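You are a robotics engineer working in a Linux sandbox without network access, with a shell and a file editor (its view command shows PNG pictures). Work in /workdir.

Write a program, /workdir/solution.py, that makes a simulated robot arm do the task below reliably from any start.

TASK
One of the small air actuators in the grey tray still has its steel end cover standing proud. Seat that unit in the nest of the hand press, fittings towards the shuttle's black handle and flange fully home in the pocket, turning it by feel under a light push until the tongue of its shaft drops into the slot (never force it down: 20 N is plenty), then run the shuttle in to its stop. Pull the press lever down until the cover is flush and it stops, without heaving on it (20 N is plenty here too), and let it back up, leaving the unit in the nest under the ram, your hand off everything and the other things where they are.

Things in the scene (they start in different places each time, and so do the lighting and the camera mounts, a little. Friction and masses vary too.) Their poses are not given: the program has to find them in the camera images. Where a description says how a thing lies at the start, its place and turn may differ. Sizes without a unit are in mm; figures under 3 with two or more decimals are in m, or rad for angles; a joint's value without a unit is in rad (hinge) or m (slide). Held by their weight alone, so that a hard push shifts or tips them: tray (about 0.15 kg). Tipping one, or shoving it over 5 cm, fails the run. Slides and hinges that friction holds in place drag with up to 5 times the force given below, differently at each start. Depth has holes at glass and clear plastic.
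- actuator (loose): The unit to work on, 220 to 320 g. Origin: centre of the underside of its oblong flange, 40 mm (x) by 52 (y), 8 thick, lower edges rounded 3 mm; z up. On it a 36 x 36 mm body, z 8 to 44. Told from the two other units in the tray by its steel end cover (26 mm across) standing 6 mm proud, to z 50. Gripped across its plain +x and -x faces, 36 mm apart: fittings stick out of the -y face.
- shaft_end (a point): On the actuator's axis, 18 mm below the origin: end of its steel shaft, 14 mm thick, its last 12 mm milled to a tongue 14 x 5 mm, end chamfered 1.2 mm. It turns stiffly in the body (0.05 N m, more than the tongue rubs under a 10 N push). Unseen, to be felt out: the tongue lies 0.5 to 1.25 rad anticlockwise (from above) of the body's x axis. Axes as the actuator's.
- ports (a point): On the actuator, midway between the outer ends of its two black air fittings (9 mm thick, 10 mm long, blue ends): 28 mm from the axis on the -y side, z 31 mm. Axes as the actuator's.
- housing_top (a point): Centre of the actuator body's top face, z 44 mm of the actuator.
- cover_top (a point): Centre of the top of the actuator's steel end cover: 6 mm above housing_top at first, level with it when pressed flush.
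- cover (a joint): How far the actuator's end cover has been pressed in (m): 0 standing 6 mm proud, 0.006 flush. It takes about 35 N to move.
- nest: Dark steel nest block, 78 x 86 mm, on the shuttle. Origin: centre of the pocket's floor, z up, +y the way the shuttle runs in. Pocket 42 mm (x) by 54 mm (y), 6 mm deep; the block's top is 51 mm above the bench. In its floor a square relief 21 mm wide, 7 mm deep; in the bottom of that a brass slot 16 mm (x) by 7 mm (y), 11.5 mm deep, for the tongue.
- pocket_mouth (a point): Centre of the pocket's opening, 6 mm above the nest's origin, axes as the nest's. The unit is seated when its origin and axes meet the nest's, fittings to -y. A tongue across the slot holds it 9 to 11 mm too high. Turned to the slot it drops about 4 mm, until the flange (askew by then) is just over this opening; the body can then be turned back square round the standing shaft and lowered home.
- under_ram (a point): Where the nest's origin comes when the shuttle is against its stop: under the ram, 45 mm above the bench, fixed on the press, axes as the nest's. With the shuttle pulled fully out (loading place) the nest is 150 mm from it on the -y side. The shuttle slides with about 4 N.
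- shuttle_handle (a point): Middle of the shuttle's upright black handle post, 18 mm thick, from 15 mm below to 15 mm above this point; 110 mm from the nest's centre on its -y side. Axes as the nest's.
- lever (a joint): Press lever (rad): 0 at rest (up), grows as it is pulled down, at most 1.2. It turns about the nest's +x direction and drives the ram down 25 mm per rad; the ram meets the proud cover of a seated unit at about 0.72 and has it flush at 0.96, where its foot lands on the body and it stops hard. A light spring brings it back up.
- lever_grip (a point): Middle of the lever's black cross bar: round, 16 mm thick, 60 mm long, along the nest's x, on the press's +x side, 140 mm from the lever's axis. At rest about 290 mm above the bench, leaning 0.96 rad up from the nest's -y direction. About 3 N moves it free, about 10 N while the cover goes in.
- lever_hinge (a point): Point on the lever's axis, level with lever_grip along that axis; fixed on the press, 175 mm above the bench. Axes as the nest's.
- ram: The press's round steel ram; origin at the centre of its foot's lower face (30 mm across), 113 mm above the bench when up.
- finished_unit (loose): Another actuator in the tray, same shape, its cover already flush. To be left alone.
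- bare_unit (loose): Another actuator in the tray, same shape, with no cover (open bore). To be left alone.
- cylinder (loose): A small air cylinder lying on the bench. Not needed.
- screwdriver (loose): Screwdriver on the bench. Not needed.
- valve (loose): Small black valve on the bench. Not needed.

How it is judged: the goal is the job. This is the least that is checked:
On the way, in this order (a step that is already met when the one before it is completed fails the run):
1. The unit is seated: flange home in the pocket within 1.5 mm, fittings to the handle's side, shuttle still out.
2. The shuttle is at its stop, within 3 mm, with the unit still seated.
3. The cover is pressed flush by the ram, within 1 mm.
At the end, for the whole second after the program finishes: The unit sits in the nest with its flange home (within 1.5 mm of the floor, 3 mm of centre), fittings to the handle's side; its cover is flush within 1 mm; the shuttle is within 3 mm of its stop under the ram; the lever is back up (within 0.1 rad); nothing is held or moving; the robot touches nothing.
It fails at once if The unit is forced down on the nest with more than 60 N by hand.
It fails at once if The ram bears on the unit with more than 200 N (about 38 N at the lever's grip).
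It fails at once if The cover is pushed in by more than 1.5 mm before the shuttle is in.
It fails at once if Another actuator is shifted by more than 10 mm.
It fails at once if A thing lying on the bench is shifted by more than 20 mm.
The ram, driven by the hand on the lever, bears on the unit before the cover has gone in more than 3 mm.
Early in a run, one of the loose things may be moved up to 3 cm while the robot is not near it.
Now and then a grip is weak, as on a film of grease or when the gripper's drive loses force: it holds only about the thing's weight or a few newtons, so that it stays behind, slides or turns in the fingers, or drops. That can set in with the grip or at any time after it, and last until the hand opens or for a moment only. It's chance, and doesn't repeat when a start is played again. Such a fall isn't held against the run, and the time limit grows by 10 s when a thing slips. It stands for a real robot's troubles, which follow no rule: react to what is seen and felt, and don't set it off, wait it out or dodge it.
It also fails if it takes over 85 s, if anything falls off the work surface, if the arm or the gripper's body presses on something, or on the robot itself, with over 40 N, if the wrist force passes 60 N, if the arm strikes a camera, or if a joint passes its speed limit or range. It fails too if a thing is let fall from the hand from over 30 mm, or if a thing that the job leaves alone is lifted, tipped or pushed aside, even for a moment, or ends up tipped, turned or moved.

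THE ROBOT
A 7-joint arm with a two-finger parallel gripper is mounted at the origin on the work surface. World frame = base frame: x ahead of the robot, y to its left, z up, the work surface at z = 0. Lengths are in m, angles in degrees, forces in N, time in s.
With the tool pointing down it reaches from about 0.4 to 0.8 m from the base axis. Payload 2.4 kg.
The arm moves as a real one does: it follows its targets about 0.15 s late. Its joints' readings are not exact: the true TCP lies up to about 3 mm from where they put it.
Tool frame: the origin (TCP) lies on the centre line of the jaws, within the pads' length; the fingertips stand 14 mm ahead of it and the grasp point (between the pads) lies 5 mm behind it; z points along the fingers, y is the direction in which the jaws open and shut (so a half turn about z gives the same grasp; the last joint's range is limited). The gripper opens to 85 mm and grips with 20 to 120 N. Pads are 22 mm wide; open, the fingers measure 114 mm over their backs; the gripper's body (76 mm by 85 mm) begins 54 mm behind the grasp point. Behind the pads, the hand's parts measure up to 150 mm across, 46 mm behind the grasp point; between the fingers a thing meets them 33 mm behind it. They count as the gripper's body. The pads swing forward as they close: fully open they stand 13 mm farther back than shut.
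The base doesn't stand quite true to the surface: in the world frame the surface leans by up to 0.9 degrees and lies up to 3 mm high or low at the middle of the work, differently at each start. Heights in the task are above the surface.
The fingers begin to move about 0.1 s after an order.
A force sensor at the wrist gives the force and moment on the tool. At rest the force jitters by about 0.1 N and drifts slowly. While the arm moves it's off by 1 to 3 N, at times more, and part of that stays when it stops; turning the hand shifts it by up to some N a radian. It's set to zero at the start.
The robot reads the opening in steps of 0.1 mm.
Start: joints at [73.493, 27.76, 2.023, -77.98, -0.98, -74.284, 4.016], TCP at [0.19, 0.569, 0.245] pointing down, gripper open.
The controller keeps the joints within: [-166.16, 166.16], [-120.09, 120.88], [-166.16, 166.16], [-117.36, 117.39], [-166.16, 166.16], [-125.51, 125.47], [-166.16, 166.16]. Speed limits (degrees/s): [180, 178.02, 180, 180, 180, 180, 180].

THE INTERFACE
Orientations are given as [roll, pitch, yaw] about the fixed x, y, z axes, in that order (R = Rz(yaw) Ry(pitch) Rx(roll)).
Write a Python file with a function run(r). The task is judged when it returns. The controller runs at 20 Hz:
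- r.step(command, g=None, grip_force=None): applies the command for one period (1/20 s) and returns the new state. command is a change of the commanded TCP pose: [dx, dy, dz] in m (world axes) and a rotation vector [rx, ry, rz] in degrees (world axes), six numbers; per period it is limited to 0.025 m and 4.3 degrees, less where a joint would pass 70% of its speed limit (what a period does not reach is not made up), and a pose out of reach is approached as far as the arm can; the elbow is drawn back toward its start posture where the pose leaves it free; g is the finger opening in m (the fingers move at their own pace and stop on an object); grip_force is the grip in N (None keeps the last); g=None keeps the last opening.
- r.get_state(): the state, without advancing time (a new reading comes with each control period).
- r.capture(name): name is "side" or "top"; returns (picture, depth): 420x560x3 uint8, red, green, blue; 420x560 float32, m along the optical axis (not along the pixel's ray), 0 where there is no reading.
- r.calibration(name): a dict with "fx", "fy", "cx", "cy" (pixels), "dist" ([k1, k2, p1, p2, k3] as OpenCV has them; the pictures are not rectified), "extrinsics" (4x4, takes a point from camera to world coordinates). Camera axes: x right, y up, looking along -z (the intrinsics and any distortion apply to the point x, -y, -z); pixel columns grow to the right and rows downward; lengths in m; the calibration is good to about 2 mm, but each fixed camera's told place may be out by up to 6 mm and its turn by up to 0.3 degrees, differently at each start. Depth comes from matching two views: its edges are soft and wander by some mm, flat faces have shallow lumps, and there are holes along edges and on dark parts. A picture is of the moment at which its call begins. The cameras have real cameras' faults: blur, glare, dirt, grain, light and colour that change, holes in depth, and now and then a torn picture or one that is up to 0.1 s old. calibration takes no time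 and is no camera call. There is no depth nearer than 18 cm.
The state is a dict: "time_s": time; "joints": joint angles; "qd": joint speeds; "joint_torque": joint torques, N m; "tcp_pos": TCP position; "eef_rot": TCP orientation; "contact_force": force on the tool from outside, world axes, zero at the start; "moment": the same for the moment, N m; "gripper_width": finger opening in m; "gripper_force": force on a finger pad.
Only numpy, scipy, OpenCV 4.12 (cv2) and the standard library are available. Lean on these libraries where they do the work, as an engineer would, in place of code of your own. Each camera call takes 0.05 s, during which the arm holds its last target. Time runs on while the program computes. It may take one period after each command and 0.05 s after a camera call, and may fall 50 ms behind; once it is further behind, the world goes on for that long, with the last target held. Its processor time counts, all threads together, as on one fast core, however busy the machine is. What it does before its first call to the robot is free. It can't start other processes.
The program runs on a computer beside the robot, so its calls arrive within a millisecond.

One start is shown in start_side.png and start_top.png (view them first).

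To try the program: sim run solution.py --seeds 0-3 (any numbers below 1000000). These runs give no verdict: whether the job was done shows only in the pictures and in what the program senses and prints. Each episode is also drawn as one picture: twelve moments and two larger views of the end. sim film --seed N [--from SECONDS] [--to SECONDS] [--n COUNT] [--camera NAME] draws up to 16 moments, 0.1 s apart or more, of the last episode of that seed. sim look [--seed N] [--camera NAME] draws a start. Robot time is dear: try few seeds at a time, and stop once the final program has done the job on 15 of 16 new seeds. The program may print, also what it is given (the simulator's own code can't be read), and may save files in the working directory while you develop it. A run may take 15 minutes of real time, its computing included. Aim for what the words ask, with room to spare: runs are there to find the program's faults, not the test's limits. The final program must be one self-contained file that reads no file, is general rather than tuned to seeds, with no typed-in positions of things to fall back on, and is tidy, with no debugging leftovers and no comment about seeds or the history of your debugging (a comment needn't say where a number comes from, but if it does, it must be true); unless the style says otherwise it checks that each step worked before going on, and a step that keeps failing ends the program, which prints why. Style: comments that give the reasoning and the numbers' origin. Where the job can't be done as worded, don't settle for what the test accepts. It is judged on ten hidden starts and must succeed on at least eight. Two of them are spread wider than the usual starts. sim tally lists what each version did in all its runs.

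View /workdir/start_side.png

View /workdir/start_top.png

```bash
cd /workdir; ls -la; sim --help; nproc; python3 -c "import matplotlib; print(matplotlib.__version__)"; python3 -V
```

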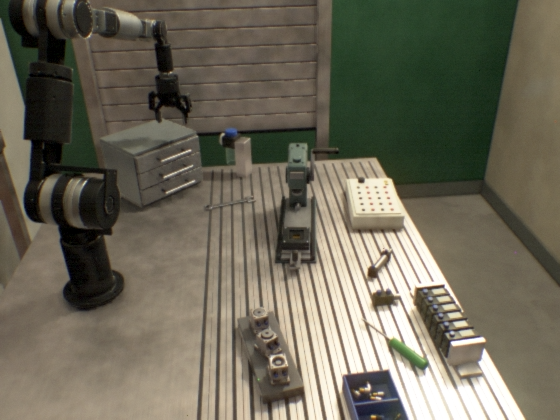

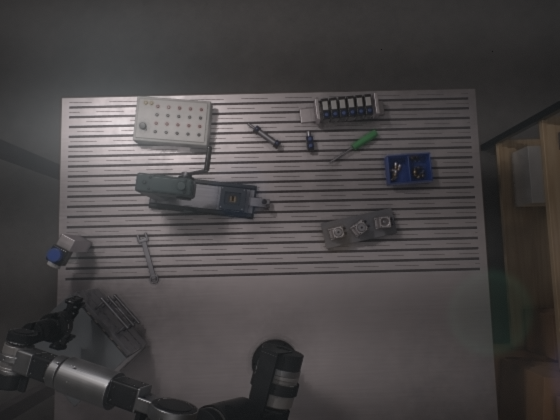

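```text
total 568
drwxr-xr-x  3 agent agent   4096 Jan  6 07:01 .
drwxr-xr-x 23 root  root    4096 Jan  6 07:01 ..
drwxr-xr-x  2 agent agent   4096 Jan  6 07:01 pics
-rw-r--r--  1 agent agent 343595 Jan  1  1970 start_side.png
-rw-r--r--  1 agent agent 221778 Jan  1  1970 start_top.png
usage: sim [-h] {run,look,film,tally} ...

positional arguments:
  {run,look,film,tally}

options:
  -h, --help            show this help message and exit
4
Python 3.13.15
Traceback (most recent call last):
  File "<string>", line 1, in <module>
    import matplotlib; print(matplotlib.__version__)
    ^^^^^^^^^^^^^^^^^
ModuleNotFoundError: No module named 'matplotlib'
```

```bash
cd /workdir; for c in run look film tally; do sim $c --help; done; ls pics; python3 -c "import scipy,cv2,numpy;print(scipy.__version__,cv2.__version__,numpy.__version__)"
cat > cap.py <<'E'
import numpy as np, pickle, time
def run(r):
    out={'state':r.get_state()}
    for n in ('side','top'):
        out[n]=[r.capture(n) for _ in range(6)]
        out[n+'_cal']=r.calibration(n)
    print(out['state']); print(out['side_cal'], out['top_cal'])
    pickle.dump(out,open('data/cap_%d.pkl'%int(time.time()*1000),'wb'))
E
mkdir -p data; time sim run cap.py --seeds 0-0; ls data pics
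```

```text
usage: sim run [-h] [--seeds SEEDS] [--film] program

positional arguments:
  program

options:
  -h, --help     show this help message and exit
  --seeds SEEDS
  --film
usage: sim look [-h] [--seed SEED] [--camera CAMERA]

options:
  -h, --help       show this help message and exit
  --seed SEED
  --camera CAMERA
usage: sim film [-h] [--seed SEED] [--from START] [--to STOP] [--n N]
                [--camera CAMERA]

options:
  -h, --help       show this help message and exit
  --seed SEED
  --from START
  --to STOP
  --n N
  --camera CAMERA
usage: sim tally [-h] [program]

positional arguments:
  program

options:
  -h, --help  show this help message and exit
1.16.1 4.12.0 2.3.5
seed 0: ran (1.9 s)
  peaks (forces smoothed over 0.04 s; joint_speed as a share of its limit): {'wrist_N': 0.02, 'joint_speed': 0.0}
  printed:
    {'time_s': 0.0, 'joints': array([ 73.49341195,  27.76083284,   2.02682029, -78.02896926,
            -0.97461945, -74.28404461,   4.01662211]), 'qd': array([-0.15507694, -0.06597177, -0.13615865, -0.00311935,  0.06994419,
            0.27266626,  0.01964067]), 'joint_torque': array([-9.08739026e-02, -3.94661499e+01, -1.58690664e+00,  1.42010408e+01,
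           -6.22610734e-01, -1.21775111e-02,  3.46504372e-02]), 'tcp_pos': array([0.18958436, 0.568865  , 0.24490547]), 'eef_rot': array([-1.79997980e+02,  5.71522183e-02,  7.15703498e+01]), 'contact_force': array([0., 0., 0.]), 'moment': array([-0.0042465 , -0.00274679, -0.00638741]), 'gripper_force': 0.0, 'gripper_width': 0.085396}
    {'fx': 537.7166666666667, 'fy': 537.7166666666667, 'cx': 285.21666666666664, 'cy': 222.56666666666666, 'dist': array([-0.0057,  0.    ,  0.    ,  0.    ,  0.    ]), 'extrinsics': array([[ 0.99686869,  0.0337746 , -0.07149896,  0.43234229],
           [-0.07877685,  0.50259891, -0.86092308, -1.21681069],
           [ 0.00685797,  0.86385972,  0.50368577,  0.87248305],
           [ 0.        ,  0.        ,  0.        ,  1.        ]])} {'fx': 470.39125, 'fy': 470.39125, 'cx': 279.5, 'cy': 209.5, 'dist': array([0., 0., 0., 0., 0.]), 'extrinsics': array([[-0.00733934,  0.99341782, -0.11431174,  0.36217464],
           [-0.99994738, -0.00811048, -0.00628227, -0.04983973],
           [-0.00716804,  0.11425962,  0.99342506,  1.62933946],
           [ 0.        ,  0.        ,  0.        ,  1.        ]])}
1 run
data:
cap_1799218946227.pkl

pics:

real	0m12.288s
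user	0m0.025s
sys	0m0.017s
```

```bash
cd /workdir; time sim run cap.py --seeds 1-11 | grep -v "^    " ; ls data pics; sim look --seed 1; sim look --seed 1 --camera foo; sim tally
```

```text
seed 1: ran (1.9 s)
  peaks (forces smoothed over 0.04 s; joint_speed as a share of its limit): {'wrist_N': 0.02, 'joint_speed': 0.0}
  printed:
seed 2: ran (1.9 s)
  peaks (forces smoothed over 0.04 s; joint_speed as a share of its limit): {'wrist_N': 0.03, 'joint_speed': 0.0}
  printed:
seed 3: ran (1.9 s)
  peaks (forces smoothed over 0.04 s; joint_speed as a share of its limit): {'wrist_N': 0.03, 'joint_speed': 0.0}
  printed:
seed 4: ran (1.9 s)
  peaks (forces smoothed over 0.04 s; joint_speed as a share of its limit): {'wrist_N': 0.02, 'joint_speed': 0.0}
  printed:
seed 5: ran (1.9 s)
  peaks (forces smoothed over 0.04 s; joint_speed as a share of its limit): {'wrist_N': 0.02, 'joint_speed': 0.0}
  printed:
seed 6: ran (1.9 s)
  peaks (forces smoothed over 0.04 s; joint_speed as a share of its limit): {'wrist_N': 0.02, 'joint_speed': 0.0}
  printed:
seed 7: ran (1.9 s)
  peaks (forces smoothed over 0.04 s; joint_speed as a share of its limit): {'wrist_N': 0.04, 'joint_speed': 0.0}
  printed:
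seed 8: ran (1.9 s)
  peaks (forces smoothed over 0.04 s; joint_speed as a share of its limit): {'wrist_N': 0.02, 'joint_speed': 0.0}
  printed:
seed 9: ran (1.9 s)
  peaks (forces smoothed over 0.04 s; joint_speed as a share of its limit): {'wrist_N': 0.05, 'joint_speed': 0.0}
  printed:
seed 10: ran (1.9 s)
  peaks (forces smoothed over 0.04 s; joint_speed as a share of its limit): {'wrist_N': 0.02, 'joint_speed': 0.0}
  printed:
seed 11: ran (1.9 s)
  peaks (forces smoothed over 0.04 s; joint_speed as a share of its limit): {'wrist_N': 0.03, 'joint_speed': 0.0}
  printed:
11 run
data:
cap_1799218946227.pkl
cap_1799218964607.pkl
cap_1799218965175.pkl
cap_1799218965291.pkl
cap_1799218965712.pkl
cap_1799218978517.pkl
cap_1799218978937.pkl
cap_1799218979620.pkl
cap_1799218979920.pkl
cap_1799218992188.pkl
cap_1799218993011.pkl
cap_1799218993151.pkl

pics:
picture: /workdir/pics/look_1.png
version 1, cap.py: 12 runs, on seeds 0-11; peak wrist force 0 N, highest fall 0 mm, largest shift of a thing to be left alone 0 mm
The program as it stands hasn't run.

real	0m42.216s
user	0m0.041s
sys	0m0.004s
refused: cameras: side, top
```

```bash
cd /workdir; cat > mont.py <<'E'
import pickle,glob,cv2,numpy as np
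D=[pickle.load(open(f,'rb')) for f in sorted(glob.glob('data/cap_*'))]
for n in ('top','side'):
    ims=[d[n][0][0][:,:,::-1] for d in D]
    cv2.imwrite(f'pics/m_{n}.png',np.vstack([np.hstack(ims[i:i+3]) for i in range(0,12,3)]))
for d in D: print(d['state']['tcp_pos'].round(3), d['state']['eef_rot'].round(1), d['side_cal']['extrinsics'][:3,3].round(3), d['top_cal']['extrinsics'][:3,3].round(3), d['top_cal']['fx'],d['side_cal']['fx'])
E
python3 mont.py
```

View /workdir/pics/m_top.png

View /workdir/pics/m_side.png

View /workdir/pics/look_1.png

```text
[0.19  0.569 0.245] [-1.80e+02  1.00e-01  7.16e+01] [ 0.432 -1.217  0.872] [ 0.362 -0.05   1.629] 470.39125 537.7166666666667
[0.19  0.569 0.245] [-1.80e+02  1.00e-01  7.16e+01] [ 0.455 -1.22   0.915] [ 0.36  -0.034  1.656] 470.39125 537.7166666666667
[0.19  0.569 0.244] [1.80e+02 1.00e-01 7.16e+01] [ 0.399 -1.189  0.871] [ 0.344 -0.033  1.649] 470.39125 537.7166666666667
[0.19  0.569 0.244] [-1.80e+02  1.00e-01  7.16e+01] [ 0.443 -1.194  0.896] [ 0.365 -0.024  1.65 ] 470.39125 537.7166666666667
[0.19  0.569 0.245] [-1.80e+02  1.00e-01  7.16e+01] [ 0.426 -1.201  0.903] [ 0.351 -0.026  1.652] 470.39125 537.7166666666667
[0.19  0.569 0.245] [-1.80e+02  1.00e-01  7.16e+01] [ 0.415 -1.21   0.884] [ 0.355 -0.035  1.638] 470.39125 537.7166666666667
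[0.19  0.569 0.245] [-1.80e+02  1.00e-01  7.16e+01] [ 0.442 -1.211  0.893] [ 0.399 -0.044  1.645] 470.39125 537.7166666666667
[0.19  0.569 0.245] [-1.80e+02  1.00e-01  7.16e+01] [ 0.452 -1.207  0.92 ] [ 0.385 -0.015  1.644] 470.39125 537.7166666666667
[0.19  0.569 0.245] [-180.     0.    71.6] [ 0.407 -1.225  0.886] [ 0.33  -0.055  1.632] 470.39125 537.7166666666667
[0.19  0.569 0.245] [-1.80e+02  1.00e-01  7.16e+01] [ 0.454 -1.188  0.909] [ 0.371 -0.018  1.653] 470.39125 537.7166666666667
[0.19  0.569 0.245] [-1.80e+02  1.00e-01  7.16e+01] [ 0.459 -1.196  0.914] [ 0.398 -0.045  1.661] 470.39125 537.7166666666667
[0.19  0.569 0.244] [1.80e+02 1.00e-01 7.16e+01] [ 0.433 -1.207  0.925] [ 0.342 -0.026  1.655] 470.39125 537.7166666666667
```

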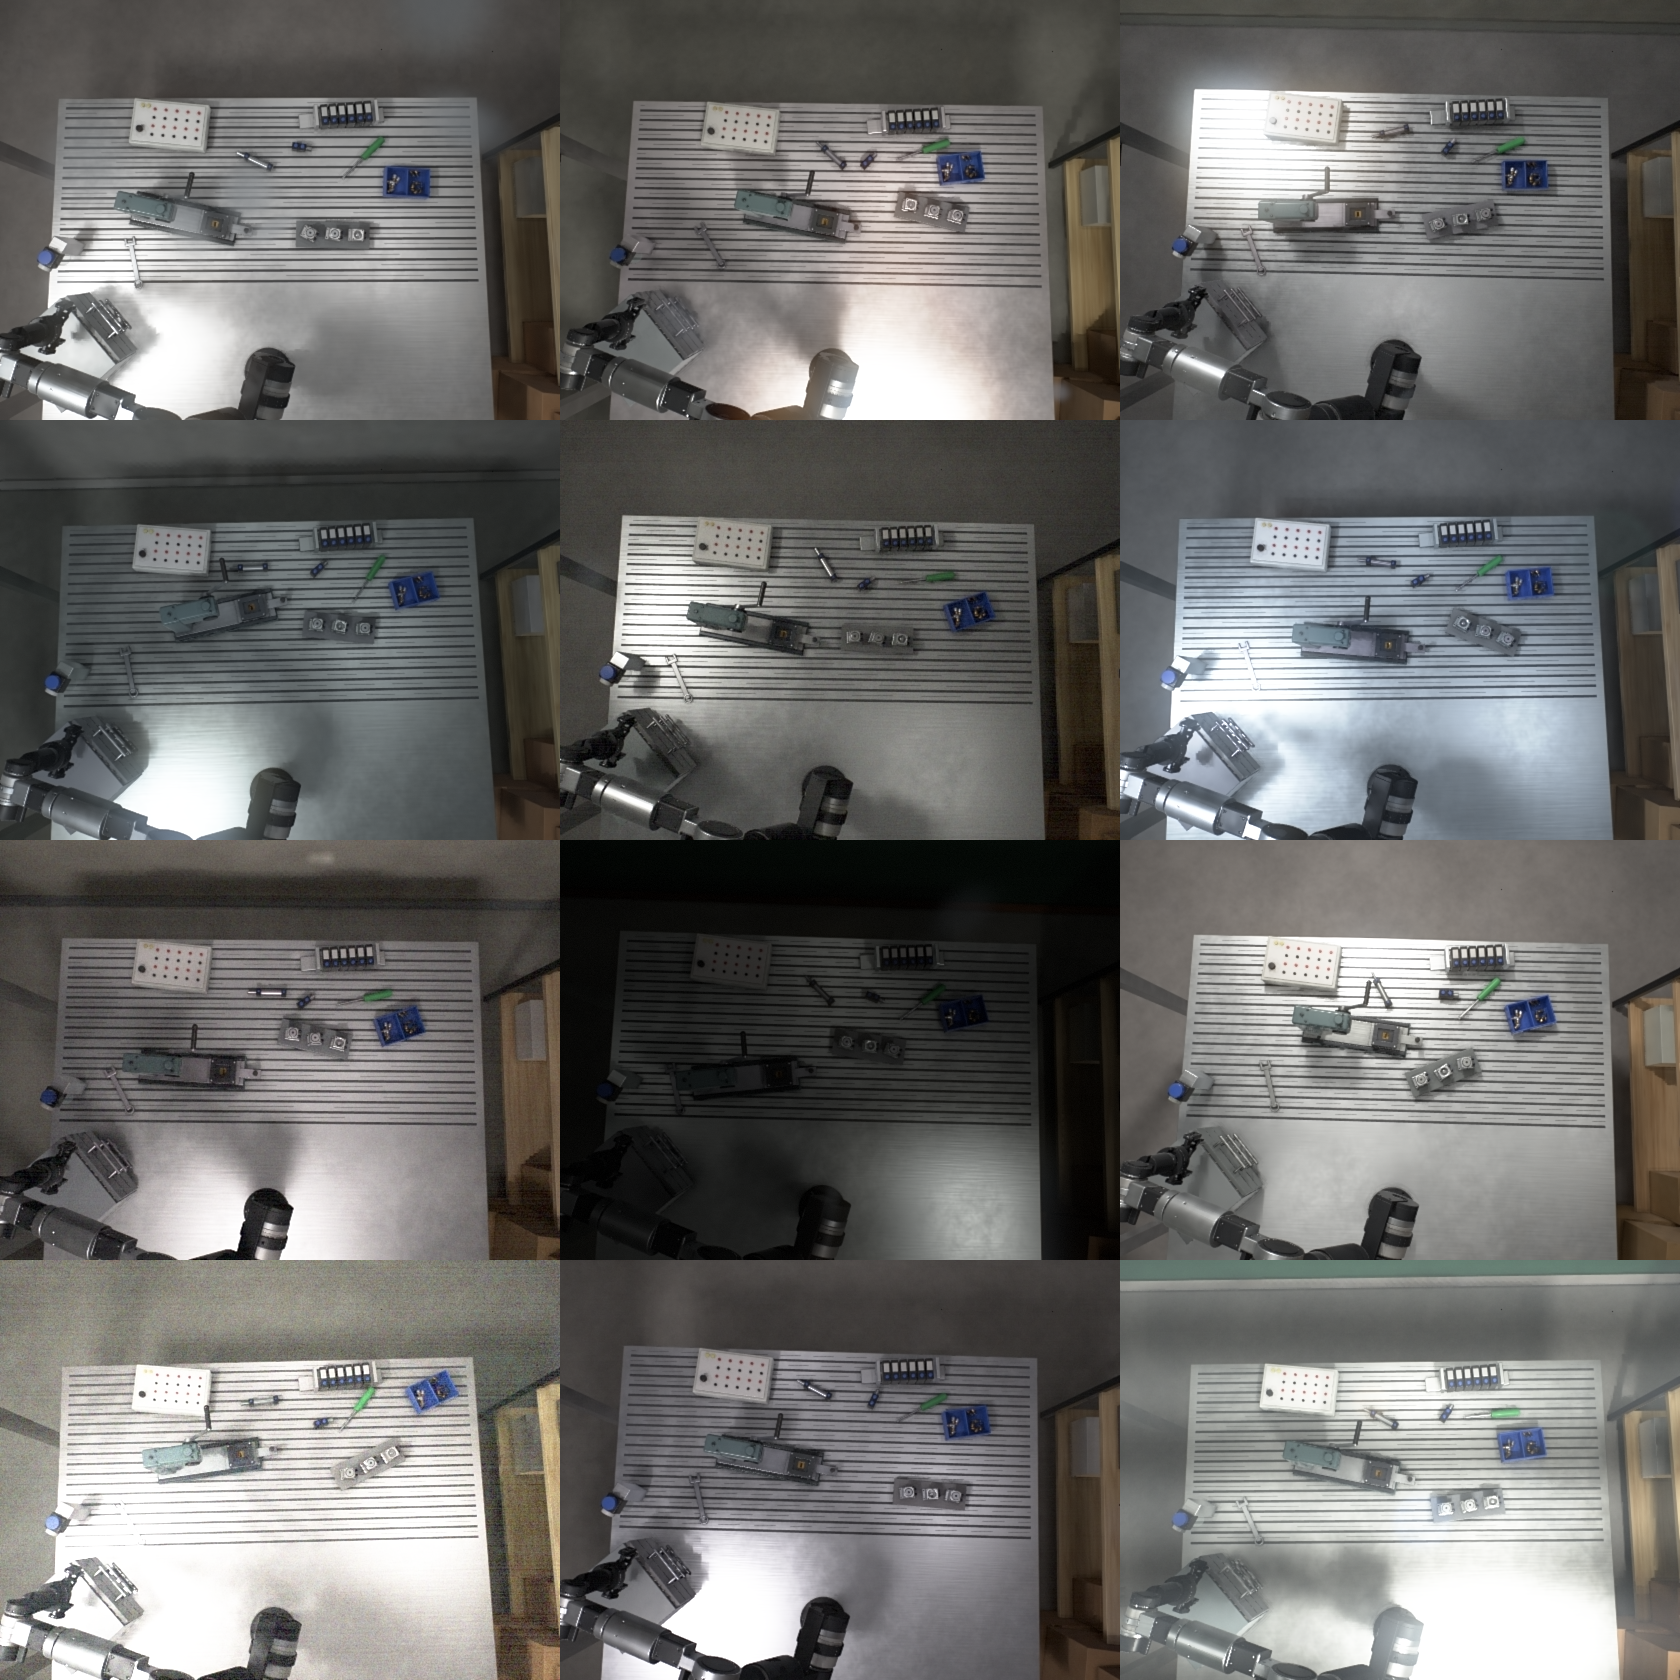

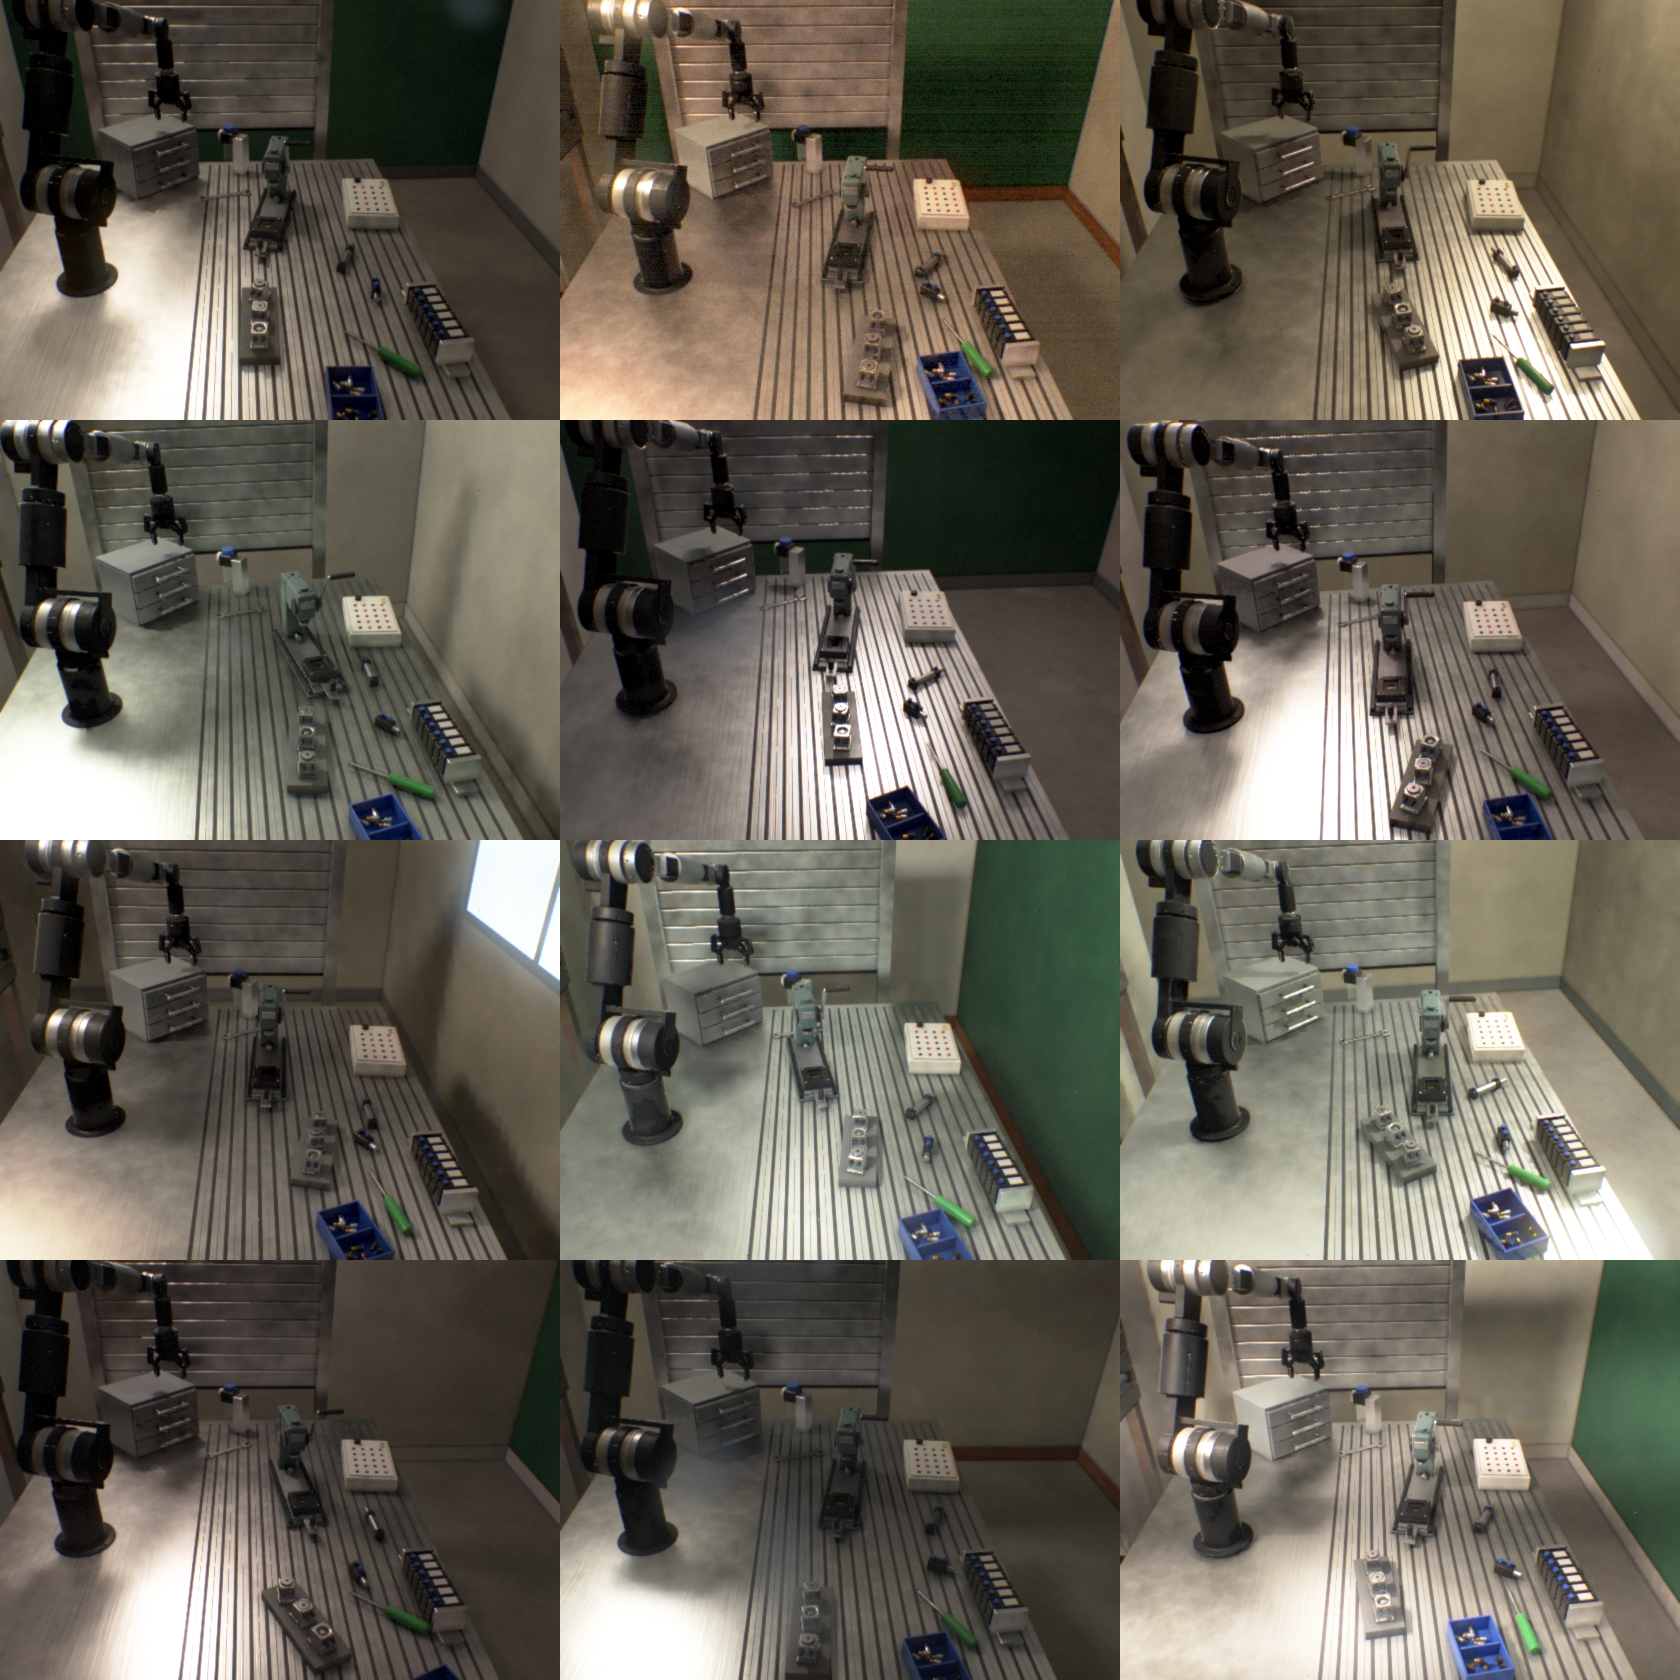

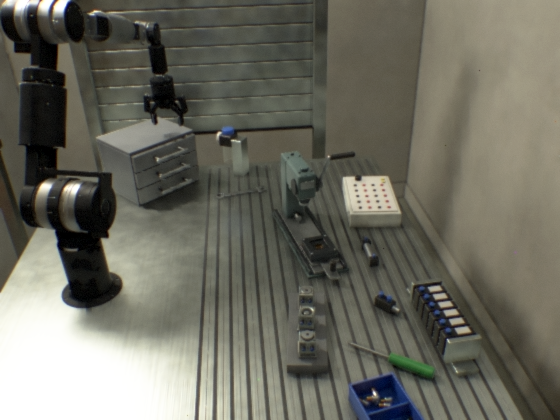

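```bash
cd /workdir; cat > lib.py <<'E'
import pickle,glob,cv2,numpy as np
def load(p='data/cap_*'): return [pickle.load(open(f,'rb')) for f in sorted(glob.glob(p))]
def cloud(dep,cal):
    h,w=dep.shape
    u,v=np.meshgrid(np.arange(w,dtype=np.float32),np.arange(h,dtype=np.float32))
    K=np.array([[cal['fx'],0,cal['cx']],[0,cal['fy'],cal['cy']],[0,0,1]])
    n=cv2.undistortPoints(np.stack([u,v],-1).reshape(-1,1,2),K,np.array(cal['dist'])).reshape(h,w,2)
    P=np.stack([n[...,0]*dep,-n[...,1]*dep,-dep],-1)
    E=cal['extrinsics']
    return P@E[:3,:3].T+E[:3,3]
def proj(P,cal):
    E=cal['extrinsics'];c=(P-E[:3,3])@E[:3,:3]
    x=c[...,0]/-c[...,2];y=c[...,1]/c[...,2]
    k=1+cal['dist'][0]*(x*x+y*y)
    return np.stack([cal['fx']*x*k+cal['cx'],cal['fy']*y*k+cal['cy']],-1)
def avg(frames):
    im=np.mean([f[0] for f in frames],0)
    d=np.array([f[1] for f in frames]);ok=d>0
    return im,np.where(ok.sum(0)>0,d.sum(0)/np.maximum(ok.sum(0),1),0)
def cm(z,lo,hi,ok):
    c=cv2.applyColorMap(np.clip((z-lo)/(hi-lo)*255,0,255).astype(np.uint8),cv2.COLORMAP_TURBO);c[~ok]=0;return c
E
cat > v1.py <<'E'
from lib import *
import sys
D=load();d=D[int(sys.argv[1])]
rows=[]
for n,(x0,x1,y0,y1) in (('top',(100,400,160,270)),):
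    im,dep=avg(d[n]);P=cloud(dep,d[n+'_cal']);P1=cloud(d[n][0][1],d[n+'_cal'])
    for a in (im[:,:,::-1].astype(np.uint8),cm(P[...,2],-.01,.12,dep>0),cm(P1[...,2],-.01,.12,d[n][0][1]>0)):
        rows.append(cv2.resize(a[y0:y1,x0:x1],None,fx=5,fy=5,interpolation=cv2.INTER_CUBIC if len(rows)==0 else cv2.INTER_NEAREST))
cv2.imwrite('pics/a.png',np.vstack(rows))
rows=[]
for n,(x0,x1,y0,y1) in (('side',(220,330,125,385)),):
    im,dep=avg(d[n]);P=cloud(dep,d[n+'_cal']);P1=cloud(d[n][0][1],d[n+'_cal'])
    for a in ((255*(im[:,:,::-1]/255)**.6).astype(np.uint8),cm(P[...,2],-.01,.12,dep>0),cm(P1[...,2],-.01,.12,d[n][0][1]>0)):
        rows.append(cv2.resize(a[y0:y1,x0:x1],None,fx=5,fy=5,interpolation=cv2.INTER_CUBIC if len(rows)==0 else cv2.INTER_NEAREST))
cv2.imwrite('pics/b.png',np.hstack(rows))
E
python3 v1.py 0
```

View /workdir/pics/a.png

View /workdir/pics/b.png

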